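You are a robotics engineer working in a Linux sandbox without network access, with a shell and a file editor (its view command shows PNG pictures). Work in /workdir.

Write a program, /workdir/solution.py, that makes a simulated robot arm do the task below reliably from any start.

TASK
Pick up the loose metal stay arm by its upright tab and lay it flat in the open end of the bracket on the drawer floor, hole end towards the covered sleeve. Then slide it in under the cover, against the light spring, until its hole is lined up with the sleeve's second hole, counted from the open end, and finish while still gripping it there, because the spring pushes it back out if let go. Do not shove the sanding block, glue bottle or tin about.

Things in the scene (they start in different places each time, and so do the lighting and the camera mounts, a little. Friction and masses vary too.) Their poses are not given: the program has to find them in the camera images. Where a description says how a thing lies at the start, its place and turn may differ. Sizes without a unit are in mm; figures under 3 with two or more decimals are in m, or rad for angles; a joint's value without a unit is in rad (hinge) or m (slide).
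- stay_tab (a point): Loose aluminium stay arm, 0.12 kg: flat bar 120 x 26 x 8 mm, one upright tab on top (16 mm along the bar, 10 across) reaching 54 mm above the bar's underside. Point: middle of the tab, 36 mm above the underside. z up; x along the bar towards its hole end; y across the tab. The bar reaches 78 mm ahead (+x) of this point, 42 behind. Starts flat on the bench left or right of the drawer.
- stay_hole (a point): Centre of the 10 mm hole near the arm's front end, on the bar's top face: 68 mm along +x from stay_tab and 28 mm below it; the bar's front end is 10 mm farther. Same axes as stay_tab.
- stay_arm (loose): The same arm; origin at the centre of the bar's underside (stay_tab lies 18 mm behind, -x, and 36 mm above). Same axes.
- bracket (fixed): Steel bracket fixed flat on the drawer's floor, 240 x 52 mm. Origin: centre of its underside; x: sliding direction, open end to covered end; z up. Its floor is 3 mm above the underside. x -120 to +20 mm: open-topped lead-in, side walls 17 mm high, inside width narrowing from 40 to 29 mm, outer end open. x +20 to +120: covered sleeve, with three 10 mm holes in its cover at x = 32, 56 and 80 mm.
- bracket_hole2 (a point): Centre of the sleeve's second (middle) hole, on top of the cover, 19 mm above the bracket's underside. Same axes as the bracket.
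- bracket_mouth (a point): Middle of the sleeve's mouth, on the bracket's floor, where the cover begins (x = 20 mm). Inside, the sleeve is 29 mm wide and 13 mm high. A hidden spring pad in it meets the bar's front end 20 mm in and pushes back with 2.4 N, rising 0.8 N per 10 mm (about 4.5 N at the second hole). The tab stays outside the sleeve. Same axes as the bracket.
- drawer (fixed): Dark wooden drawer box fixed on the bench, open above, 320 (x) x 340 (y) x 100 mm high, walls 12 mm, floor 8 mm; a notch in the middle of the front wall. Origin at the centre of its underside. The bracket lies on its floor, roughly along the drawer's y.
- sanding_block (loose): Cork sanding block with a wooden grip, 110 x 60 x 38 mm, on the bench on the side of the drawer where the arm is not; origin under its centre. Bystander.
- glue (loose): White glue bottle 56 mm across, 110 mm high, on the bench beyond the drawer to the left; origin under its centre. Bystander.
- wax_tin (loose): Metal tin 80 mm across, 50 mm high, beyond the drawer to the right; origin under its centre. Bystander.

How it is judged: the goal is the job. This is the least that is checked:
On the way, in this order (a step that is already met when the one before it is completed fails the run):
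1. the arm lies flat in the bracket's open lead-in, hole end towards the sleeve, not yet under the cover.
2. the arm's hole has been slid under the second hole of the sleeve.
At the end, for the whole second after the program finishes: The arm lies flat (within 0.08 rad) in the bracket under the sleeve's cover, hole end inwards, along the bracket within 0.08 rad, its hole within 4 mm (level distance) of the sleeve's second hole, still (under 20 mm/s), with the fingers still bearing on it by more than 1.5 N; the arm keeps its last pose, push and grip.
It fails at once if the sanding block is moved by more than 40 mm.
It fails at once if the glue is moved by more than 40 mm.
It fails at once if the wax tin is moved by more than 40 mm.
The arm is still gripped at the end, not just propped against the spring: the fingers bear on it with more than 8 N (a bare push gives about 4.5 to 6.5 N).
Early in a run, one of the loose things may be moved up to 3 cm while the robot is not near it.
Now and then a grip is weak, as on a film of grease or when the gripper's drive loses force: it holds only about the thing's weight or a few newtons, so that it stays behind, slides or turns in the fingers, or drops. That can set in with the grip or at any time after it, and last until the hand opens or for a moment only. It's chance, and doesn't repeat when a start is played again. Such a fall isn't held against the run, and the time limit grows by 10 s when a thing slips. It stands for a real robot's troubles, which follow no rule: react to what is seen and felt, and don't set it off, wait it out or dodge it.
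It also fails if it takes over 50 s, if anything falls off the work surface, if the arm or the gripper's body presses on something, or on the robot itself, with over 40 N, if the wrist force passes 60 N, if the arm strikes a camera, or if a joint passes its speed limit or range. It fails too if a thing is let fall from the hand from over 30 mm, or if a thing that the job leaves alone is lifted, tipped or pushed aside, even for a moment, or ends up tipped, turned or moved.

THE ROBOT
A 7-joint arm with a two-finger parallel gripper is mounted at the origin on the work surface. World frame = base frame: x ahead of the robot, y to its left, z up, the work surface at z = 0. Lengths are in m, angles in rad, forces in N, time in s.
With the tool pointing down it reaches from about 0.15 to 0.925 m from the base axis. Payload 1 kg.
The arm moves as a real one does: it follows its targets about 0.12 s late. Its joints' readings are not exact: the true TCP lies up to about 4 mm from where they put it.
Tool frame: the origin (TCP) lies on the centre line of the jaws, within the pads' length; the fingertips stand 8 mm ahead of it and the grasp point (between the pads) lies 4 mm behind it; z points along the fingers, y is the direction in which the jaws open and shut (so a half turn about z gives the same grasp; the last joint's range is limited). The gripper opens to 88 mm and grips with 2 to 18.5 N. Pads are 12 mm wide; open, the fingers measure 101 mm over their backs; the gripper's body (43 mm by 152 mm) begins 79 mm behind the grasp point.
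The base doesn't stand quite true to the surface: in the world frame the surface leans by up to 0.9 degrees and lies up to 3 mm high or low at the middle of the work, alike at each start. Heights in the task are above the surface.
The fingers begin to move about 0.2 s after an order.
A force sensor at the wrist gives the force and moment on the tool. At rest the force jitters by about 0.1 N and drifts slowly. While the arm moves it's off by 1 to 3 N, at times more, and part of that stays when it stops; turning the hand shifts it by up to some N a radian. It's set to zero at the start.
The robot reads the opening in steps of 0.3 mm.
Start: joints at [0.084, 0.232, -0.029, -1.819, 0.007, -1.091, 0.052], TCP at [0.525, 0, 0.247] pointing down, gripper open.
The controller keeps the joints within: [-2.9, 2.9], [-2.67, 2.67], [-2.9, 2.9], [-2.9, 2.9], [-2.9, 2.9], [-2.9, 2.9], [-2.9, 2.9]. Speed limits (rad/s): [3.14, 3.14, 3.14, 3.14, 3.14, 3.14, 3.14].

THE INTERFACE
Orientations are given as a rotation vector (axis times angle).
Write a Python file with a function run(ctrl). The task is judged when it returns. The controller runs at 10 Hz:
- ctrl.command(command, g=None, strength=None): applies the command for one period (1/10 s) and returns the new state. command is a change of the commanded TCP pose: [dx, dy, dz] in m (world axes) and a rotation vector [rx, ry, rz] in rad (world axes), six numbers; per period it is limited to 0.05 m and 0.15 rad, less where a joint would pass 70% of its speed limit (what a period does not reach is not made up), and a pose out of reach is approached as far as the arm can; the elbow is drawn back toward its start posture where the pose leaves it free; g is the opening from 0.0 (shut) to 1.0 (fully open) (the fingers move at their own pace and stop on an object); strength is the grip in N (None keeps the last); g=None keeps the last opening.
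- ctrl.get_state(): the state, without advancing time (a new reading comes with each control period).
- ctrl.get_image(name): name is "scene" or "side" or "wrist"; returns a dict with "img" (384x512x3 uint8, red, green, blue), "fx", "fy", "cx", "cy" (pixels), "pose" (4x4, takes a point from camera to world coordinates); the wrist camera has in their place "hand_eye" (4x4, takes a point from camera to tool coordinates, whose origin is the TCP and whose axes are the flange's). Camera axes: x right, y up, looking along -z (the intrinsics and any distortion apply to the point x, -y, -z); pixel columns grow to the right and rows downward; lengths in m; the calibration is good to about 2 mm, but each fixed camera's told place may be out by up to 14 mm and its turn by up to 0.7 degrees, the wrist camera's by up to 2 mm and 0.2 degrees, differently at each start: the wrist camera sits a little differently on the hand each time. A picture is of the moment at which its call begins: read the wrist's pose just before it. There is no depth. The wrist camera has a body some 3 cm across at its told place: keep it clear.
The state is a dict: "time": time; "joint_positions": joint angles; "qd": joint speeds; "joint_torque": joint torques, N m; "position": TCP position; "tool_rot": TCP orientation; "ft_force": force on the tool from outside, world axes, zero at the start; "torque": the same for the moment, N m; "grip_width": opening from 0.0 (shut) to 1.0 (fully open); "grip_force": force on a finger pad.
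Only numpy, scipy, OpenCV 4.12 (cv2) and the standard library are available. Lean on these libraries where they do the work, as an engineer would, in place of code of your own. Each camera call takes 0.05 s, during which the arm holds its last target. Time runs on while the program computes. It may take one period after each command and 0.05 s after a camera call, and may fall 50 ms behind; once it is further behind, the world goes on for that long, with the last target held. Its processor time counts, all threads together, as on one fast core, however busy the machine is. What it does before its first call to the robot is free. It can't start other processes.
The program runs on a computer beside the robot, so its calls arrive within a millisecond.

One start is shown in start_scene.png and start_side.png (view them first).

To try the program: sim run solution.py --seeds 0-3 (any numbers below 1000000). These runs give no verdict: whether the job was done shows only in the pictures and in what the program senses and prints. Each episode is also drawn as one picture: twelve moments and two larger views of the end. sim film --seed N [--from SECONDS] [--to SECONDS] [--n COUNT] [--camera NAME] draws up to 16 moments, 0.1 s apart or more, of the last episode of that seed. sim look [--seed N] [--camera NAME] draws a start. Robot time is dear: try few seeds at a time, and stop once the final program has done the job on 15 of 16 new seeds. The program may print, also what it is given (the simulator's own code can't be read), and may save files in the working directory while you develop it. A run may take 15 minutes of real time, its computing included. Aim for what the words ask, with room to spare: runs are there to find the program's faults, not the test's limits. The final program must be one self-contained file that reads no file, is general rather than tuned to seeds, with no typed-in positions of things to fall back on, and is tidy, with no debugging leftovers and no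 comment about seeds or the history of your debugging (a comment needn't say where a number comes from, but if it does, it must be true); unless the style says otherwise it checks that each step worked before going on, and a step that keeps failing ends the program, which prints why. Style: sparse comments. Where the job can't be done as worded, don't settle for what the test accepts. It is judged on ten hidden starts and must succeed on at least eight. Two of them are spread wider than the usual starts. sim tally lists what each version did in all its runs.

View /workdir/start_scene.png

View /workdir/start_side.png

```bash
cd /workdir; ls -la; sim --help; sim run --help; sim look --help; sim film --help; nproc; python3 -c "import cv2, scipy, numpy; print(cv2.__version__)"
```

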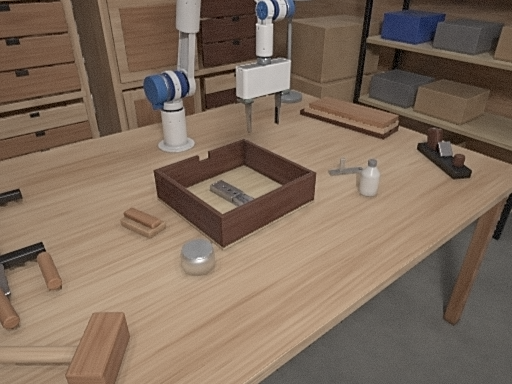

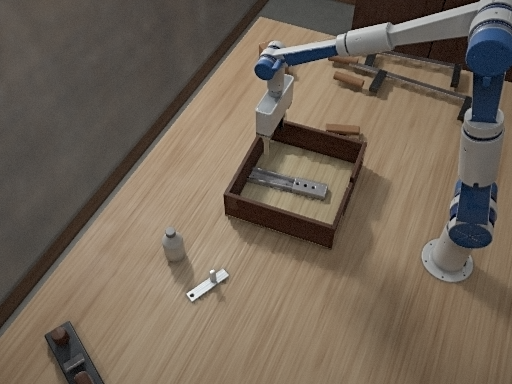

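```text
total 592
drwxr-xr-x  3 agent agent   4096 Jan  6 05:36 .
drwxr-xr-x 23 root  root    4096 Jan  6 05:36 ..
drwxr-xr-x  2 agent agent   4096 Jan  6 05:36 pics
-rw-r--r--  1 agent agent 308293 Jan  1  1970 start_scene.png
-rw-r--r--  1 agent agent 282344 Jan  1  1970 start_side.png
usage: sim [-h] {run,look,film,tally} ...

positional arguments:
  {run,look,film,tally}

options:
  -h, --help            show this help message and exit
usage: sim run [-h] [--seeds SEEDS] [--film] program

positional arguments:
  program

options:
  -h, --help     show this help message and exit
  --seeds SEEDS
  --film
usage: sim look [-h] [--seed SEED] [--camera CAMERA]

options:
  -h, --help       show this help message and exit
  --seed SEED
  --camera CAMERA
usage: sim film [-h] [--seed SEED] [--from START] [--to STOP] [--n N]
                [--camera CAMERA]

options:
  -h, --help       show this help message and exit
  --seed SEED
  --from START
  --to STOP
  --n N
  --camera CAMERA
4
4.12.0
```

```bash
cd /workdir; for s in 0 1 2 3 4 5; do sim look --seed $s; done; sim look --seed 0 --camera wrist; sim look --seed 0 --camera side; ls pics; sim tally
```

```text
picture: /workdir/pics/look_1.png
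picture: /workdir/pics/look_2.png
picture: /workdir/pics/look_3.png
picture: /workdir/pics/look_4.png
picture: /workdir/pics/look_5.png
picture: /workdir/pics/look_6.png
picture: /workdir/pics/look_7.png
picture: /workdir/pics/look_8.png
look_1.png
look_2.png
look_3.png
look_4.png
look_5.png
look_6.png
look_7.png
look_8.png
no runs yet
```

```bash
cd /workdir; python3 -c "
import cv2,numpy as np
I=[cv2.imread(f'pics/look_{i}.png') for i in range(1,9)]
print([i.shape for i in I])
I=[cv2.resize(i,(512,384)) for i in I]+[np.zeros((384,512,3),np.uint8)]
cv2.imwrite('m.png',np.vstack([np.hstack(I[k:k+3]) for k in (0,3,6)]))"
```

View /workdir/m.png

```text
[(384, 512, 3), (384, 512, 3), (384, 512, 3), (384, 512, 3), (384, 512, 3), (384, 512, 3), (384, 512, 3), (384, 512, 3)]
```

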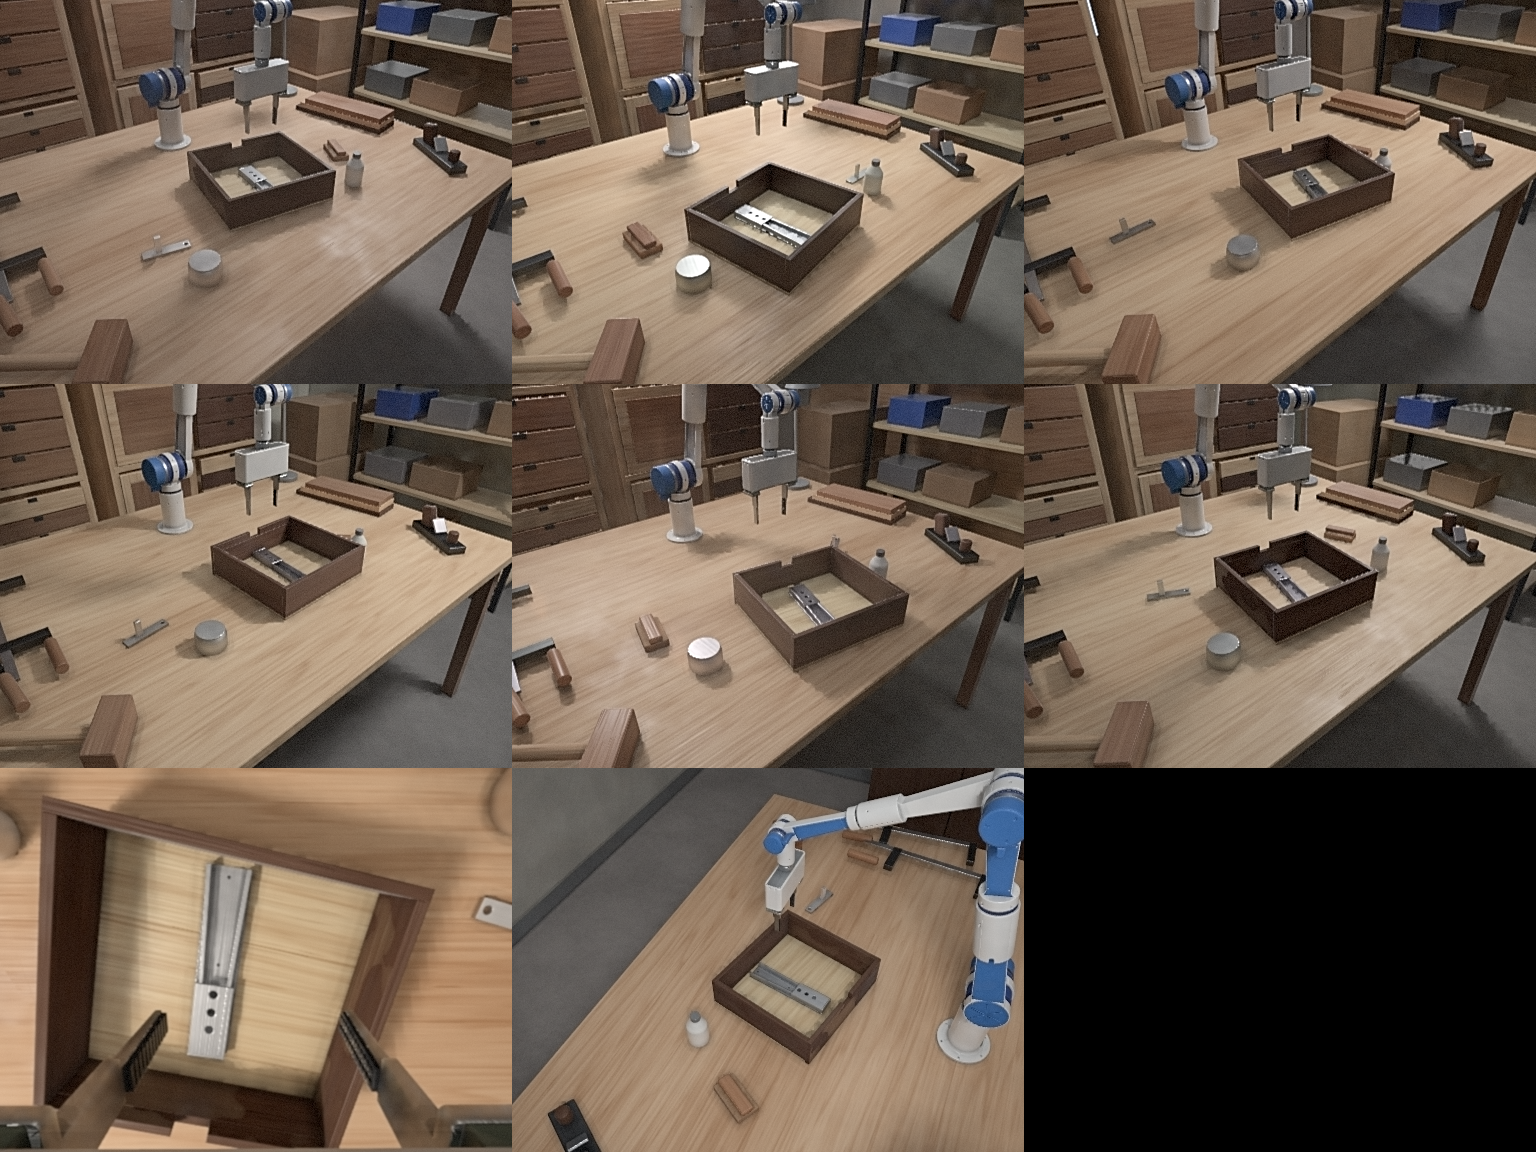

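```bash
cd /workdir; mkdir -p data; cat > collect.py <<'E'
import numpy as np, pickle, time, os
from scipy.spatial.transform import Rotation as R
def run(ctrl):
    out=[]
    s=ctrl.get_state(); print(s)
    cmd=[np.array(s['position']),R.from_rotvec(s['tool_rot'])]
    R0=cmd[1]
    def snap(n):
        s=ctrl.get_state(); im=ctrl.get_image(n); out.append((n,s,im))
    for n in ('scene','side','wrist'):
        snap(n); print(n,{k:v for k,v in out[-1][2].items() if k!='img'})
    def go(p,yaw):
        p=np.array(p); r=R.from_euler('z',yaw)*R0
        d=p-cmd[0]; w=(r*cmd[1].inv()).as_rotvec()
        n=int(max(np.linalg.norm(d)/.025,np.linalg.norm(w)/.1))+2
        for i in range(n): s=ctrl.command(list(d/n)+list(w/n))
        cmd[:]=[p,r]
        for i in range(5):
            s=ctrl.command([0]*6)
        print(s['time'],np.round(s['position']-p,4),np.round(s['joint_positions'],2),np.round(s['ft_force'],2))
    go([.48,0,.33],0); snap('wrist')
    go([.45,.28,.28],0); snap('wrist');snap('scene');snap('side')
    go([.45,-.28,.28],0); snap('wrist');snap('scene');snap('side')
    pickle.dump(out,open('data/c%d.pkl'%len(os.listdir('data')),'wb'))
E
sim run collect.py --seeds 0-1; ls data pics
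```

```text
seed 0: ran (7.5 s)
  peaks (forces smoothed over 0.04 s; joint_speed as a share of its limit): {'wrist_N': 0.84, 'joint_speed': 0.17}
  printed:
    {'time': 0.0, 'joint_positions': array([ 0.08349773,  0.23216597, -0.02861489, -1.82031183,  0.00759568,
           -1.09068821,  0.05210953]), 'qd': array([-0.00135449, -0.00060908, -0.00096507, -0.0002649 ,  0.00091877,
            0.00195427,  0.00011978]), 'joint_torque': array([ -0.06565529, -10.96597801,  -0.39094858,   5.80405589,
            -0.22811905,   0.01698816,   0.02766673]), 'position': array([5.24604232e-01, 7.67481882e-05, 2.45779476e-01]), 'tool_rot': array([-3.14151986e+00, -3.54160517e-05,  2.31864712e-03]), 'ft_force': array([0., 0., 0.]), 'torque': array([-0.00330733, -0.0021393 , -0.00497474]), 'grip_force': 0.0, 'grip_width': 1.0014185201997277}
    scene {'fx': 397.7864372445598, 'fy': 397.7864372445598, 'cx': 262.5580810483402, 'cy': 193.27595287472718, 'pose': array([[ 0.65456249, -0.40931285,  0.63561855,  1.27178564],
           [ 0.75593489,  0.34267067, -0.55779857, -0.6525798 ],
           [ 0.01050629,  0.84560027,  0.53371323,  0.67661357],
           [ 0.        ,  0.        ,  0.        ,  1.        ]])}
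    side {'fx': 525.6124619583001, 'fy': 525.6124619583001, 'cx': 264.41486423344674, 'cy': 184.6885171882256, 'pose': array([[-0.90630891,  0.32906673, -0.26517777,  0.14584371],
           [-0.42247072, -0.68900545,  0.58888876,  0.87211703],
           [ 0.01107477,  0.64574498,  0.76347284,  1.19926397],
           [ 0.        ,  0.        ,  0.        ,  1.        ]])}
    wrist {'fx': 311.3373096434347, 'fy': 311.3373096434347, 'cx': 259.82468046504056, 'cy': 192.30385136375665, 'hand_eye': array([[-8.44008612e-04,  9.62600351e-01,  2.70924072e-01,
             7.14482871e-02],
           [ 9.99999640e-01,  8.34902529e-04,  1.48863999e-04,
             5.03447513e-03],
           [-8.28986549e-05,  2.70924100e-01, -9.62600709e-01,
            -1.39542050e-01],
           [ 0.00000000e+00,  0.00000000e+00,  0.00000000e+00,
             1.00000000e+00]])}
    1.15 [ 0.0001 -0.0001  0.0007] [ 0.1   0.09 -0.04 -1.79  0.   -1.26  0.06] [ 0.14  0.06 -0.1 ]
    3.0 [ 0.0005 -0.0005  0.001 ] [ 0.5   0.19  0.13 -1.78 -0.03 -1.17  0.64] [-0.01 -0.27 -0.08]
    6.05 [0.0012 0.0001 0.0008] [-0.3   0.25 -0.24 -1.73  0.06 -1.17 -0.55] [-0.05  0.07  0.05]
seed 1: ran (7.5 s)
  peaks (forces smoothed over 0.04 s; joint_speed as a share of its limit): {'wrist_N': 0.84, 'joint_speed': 0.17}
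  printed:
    {'time': 0.0, 'joint_positions': array([ 0.08350396,  0.23217169, -0.02862358, -1.82031804,  0.00759744,
           -1.09067173,  0.05209721]), 'qd': array([-0.00116722, -0.0001335 ,  0.00147819,  0.00084296,  0.00107952,
            0.00098222,  0.00048667]), 'joint_torque': array([ -0.06162442, -10.93598454,  -0.37652963,   5.83975976,
            -0.20140124,   0.02850776,   0.02719711]), 'position': array([5.24605273e-01, 7.60610341e-05, 2.45774127e-01]), 'tool_rot': array([-3.14152026e+00, -4.99209041e-05,  2.31132288e-03]), 'ft_force': array([0., 0., 0.]), 'torque': array([ 0.00490913, -0.01123185,  0.00332306]), 'grip_force': 0.0, 'grip_width': 1.0014185201997277}
    scene {'fx': 397.7864372445598, 'fy': 397.7864372445598, 'cx': 262.5580810483402, 'cy': 193.27595287472718, 'pose': array([[ 0.66433925, -0.39066534,  0.63720793,  1.27823106],
           [ 0.74721688,  0.32672252, -0.57872215, -0.67144345],
           [ 0.0178965 ,  0.86060036,  0.50896634,  0.63051579],
           [ 0.        ,  0.        ,  0.        ,  1.        ]])}
    side {'fx': 525.6124619583001, 'fy': 525.6124619583001, 'cx': 264.41486423344674, 'cy': 184.6885171882256, 'pose': array([[-0.9217711 ,  0.28587886, -0.26193762,  0.14556967],
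           [-0.3873917 , -0.70742714,  0.59116369,  0.88554297],
           [-0.01630058,  0.64639007,  0.76283299,  1.21470505],
           [ 0.        ,  0.        ,  0.        ,  1.        ]])}
    wrist {'fx': 311.3373096434347, 'fy': 311.3373096434347, 'cx': 259.82468046504056, 'cy': 192.30385136375665, 'hand_eye': array([[-8.44008612e-04,  9.62600351e-01,  2.70924072e-01,
             7.14482277e-02],
           [ 9.99999640e-01,  8.34902529e-04,  1.48863999e-04,
             5.03458302e-03],
           [-8.28986549e-05,  2.70924100e-01, -9.62600709e-01,
            -1.39540093e-01],
           [ 0.00000000e+00,  0.00000000e+00,  0.00000000e+00,
             1.00000000e+00]])}
    1.15 [ 0.0001 -0.0001  0.0007] [ 0.1   0.09 -0.04 -1.79  0.   -1.26  0.06] [-0.05  0.16 -0.07]
    3.0 [ 0.0005 -0.0005  0.001 ] [ 0.5   0.19  0.13 -1.78 -0.03 -1.17  0.64] [-0.29  0.1   0.08]
    6.05 [0.0012 0.0001 0.0008] [-0.3   0.25 -0.24 -1.73  0.06 -1.17 -0.55] [0.07 0.06 0.15]
seed 0 drawn, picture: /workdir/pics/film_2_0.png
seed 1 drawn, picture: /workdir/pics/film_2_1.png
2 run
data:
c0.pkl
c1.pkl

pics:
film_2_0.png
film_2_1.png
look_1.png
look_2.png
look_3.png
look_4.png
look_5.png
look_6.png
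look_7.png
look_8.png
```

```bash
cd /workdir; python3 -c "
import cv2,numpy as np,pickle
for k in (0,1):
  o=pickle.load(open(f'data/c{k}.pkl','rb'))
  I=[x[2]['img'][...,::-1] for x in o if x[0]=='wrist']
  cv2.imwrite(f'm{k}.png',cv2.resize(np.vstack([np.hstack(I[:2]),np.hstack(I[2:])]),None,fx=1.5,fy=1.5,interpolation=cv2.INTER_CUBIC))"
```

View /workdir/m0.png

View /workdir/m1.png

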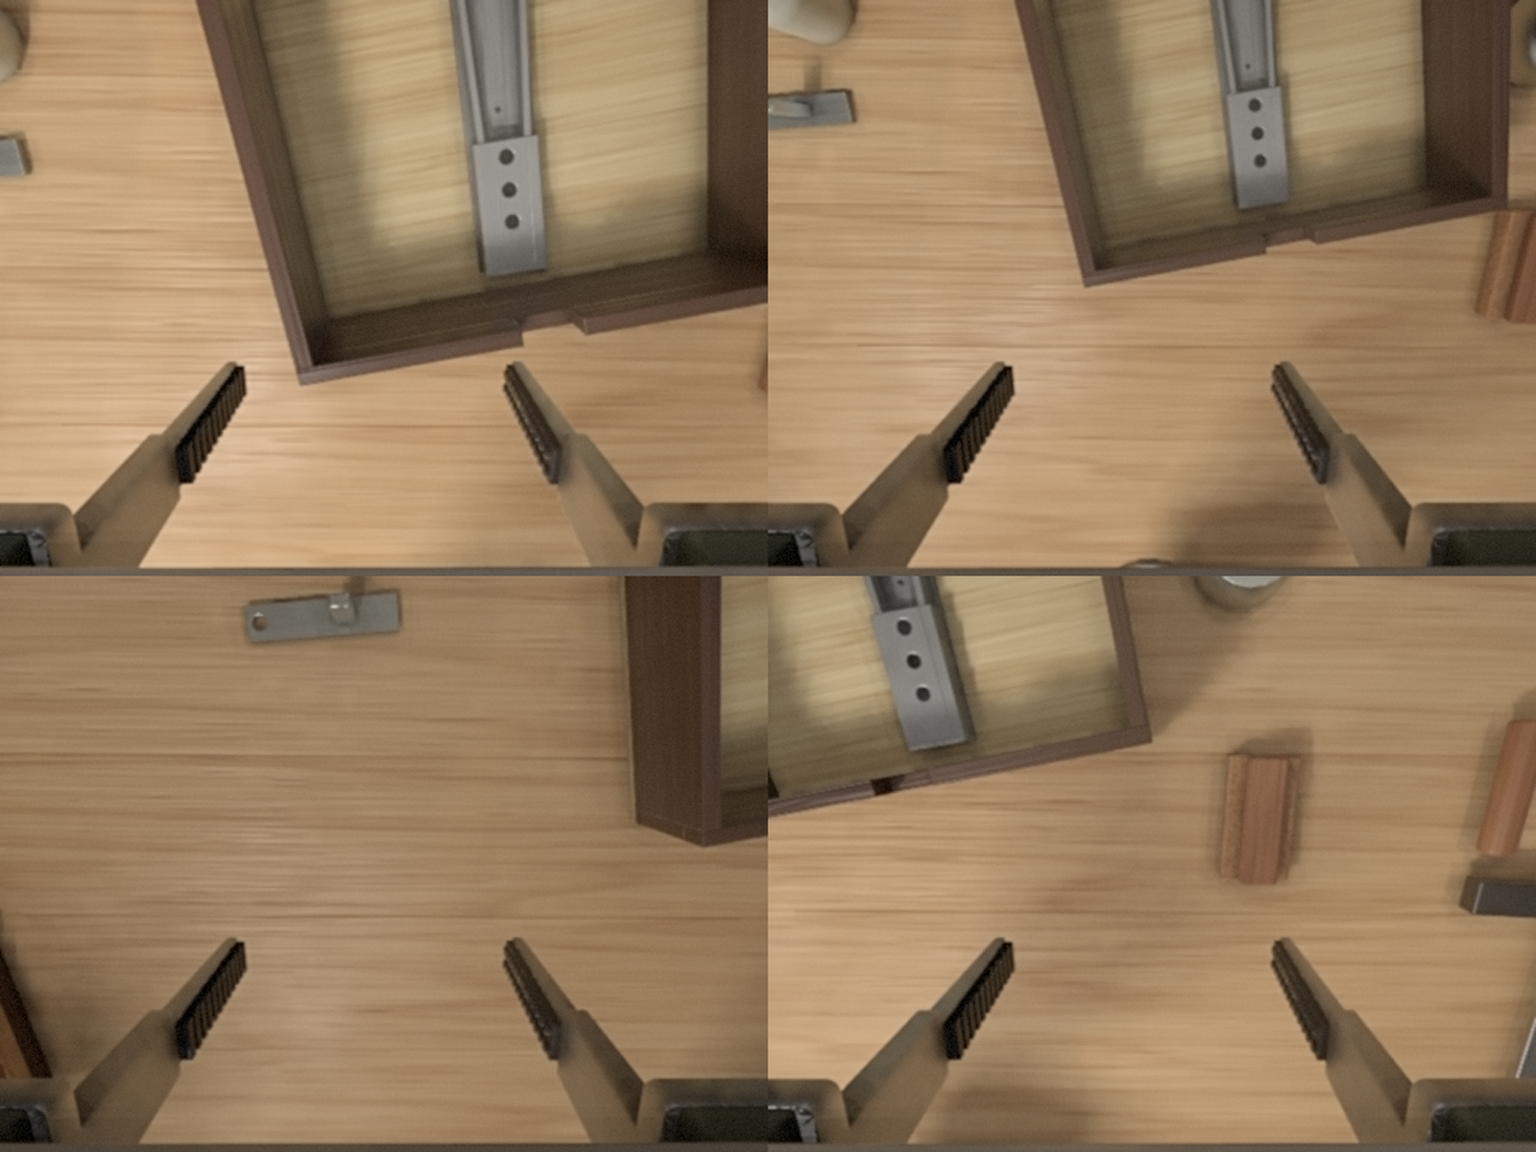

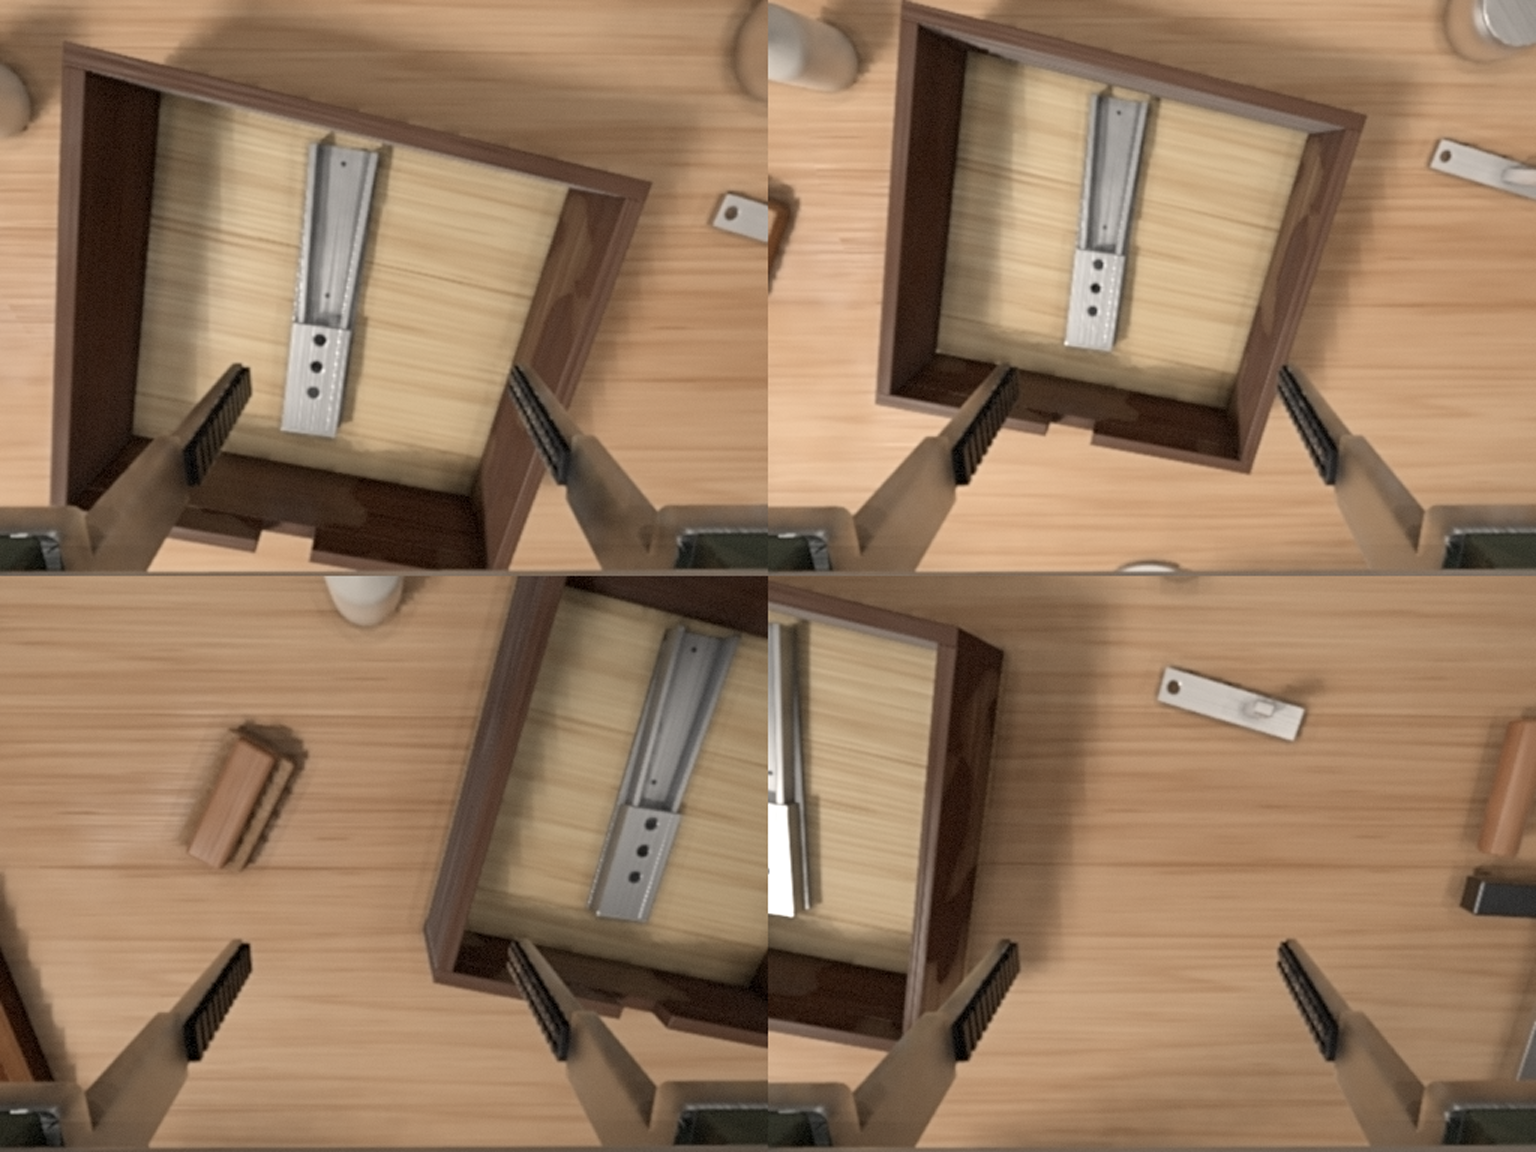

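```bash
cd /workdir; cat > t1.py <<'E'
import cv2,numpy as np,pickle
rows=[]
for k in (0,1):
  o=pickle.load(open(f'data/c{k}.pkl','rb'))
  I=[x[2]['img'] for x in o if x[0]=='wrist'][1:]
  r=[]
  for im in I:
    f=cv2.GaussianBlur(im.astype(np.float32),(0,0),.8)
    c=(f[...,0]-f[...,2])/(f[...,0]+f[...,2]+10)
    r.append(cv2.applyColorMap(np.clip(c*700+40,0,255).astype(np.uint8),cv2.COLORMAP_JET))
  rows.append(np.hstack(r))
o=pickle.load(open('data/c0.pkl','rb'));I=[x[2]['img'] for x in o if x[0]=='wrist']
a=cv2.resize(I[2][0:64,150:278,::-1],None,fx=6,fy=6,interpolation=cv2.INTER_NEAREST)
o=pickle.load(open('data/c1.pkl','rb'));I=[x[2]['img'] for x in o if x[0]=='wrist']
b=cv2.resize(I[3][54:118,245:373,::-1],None,fx=6,fy=6,interpolation=cv2.INTER_NEAREST)
rows.append(np.hstack([a,b]))
cv2.imwrite('m.png',np.vstack(rows))
E
python3 t1.py
```

View /workdir/m.png

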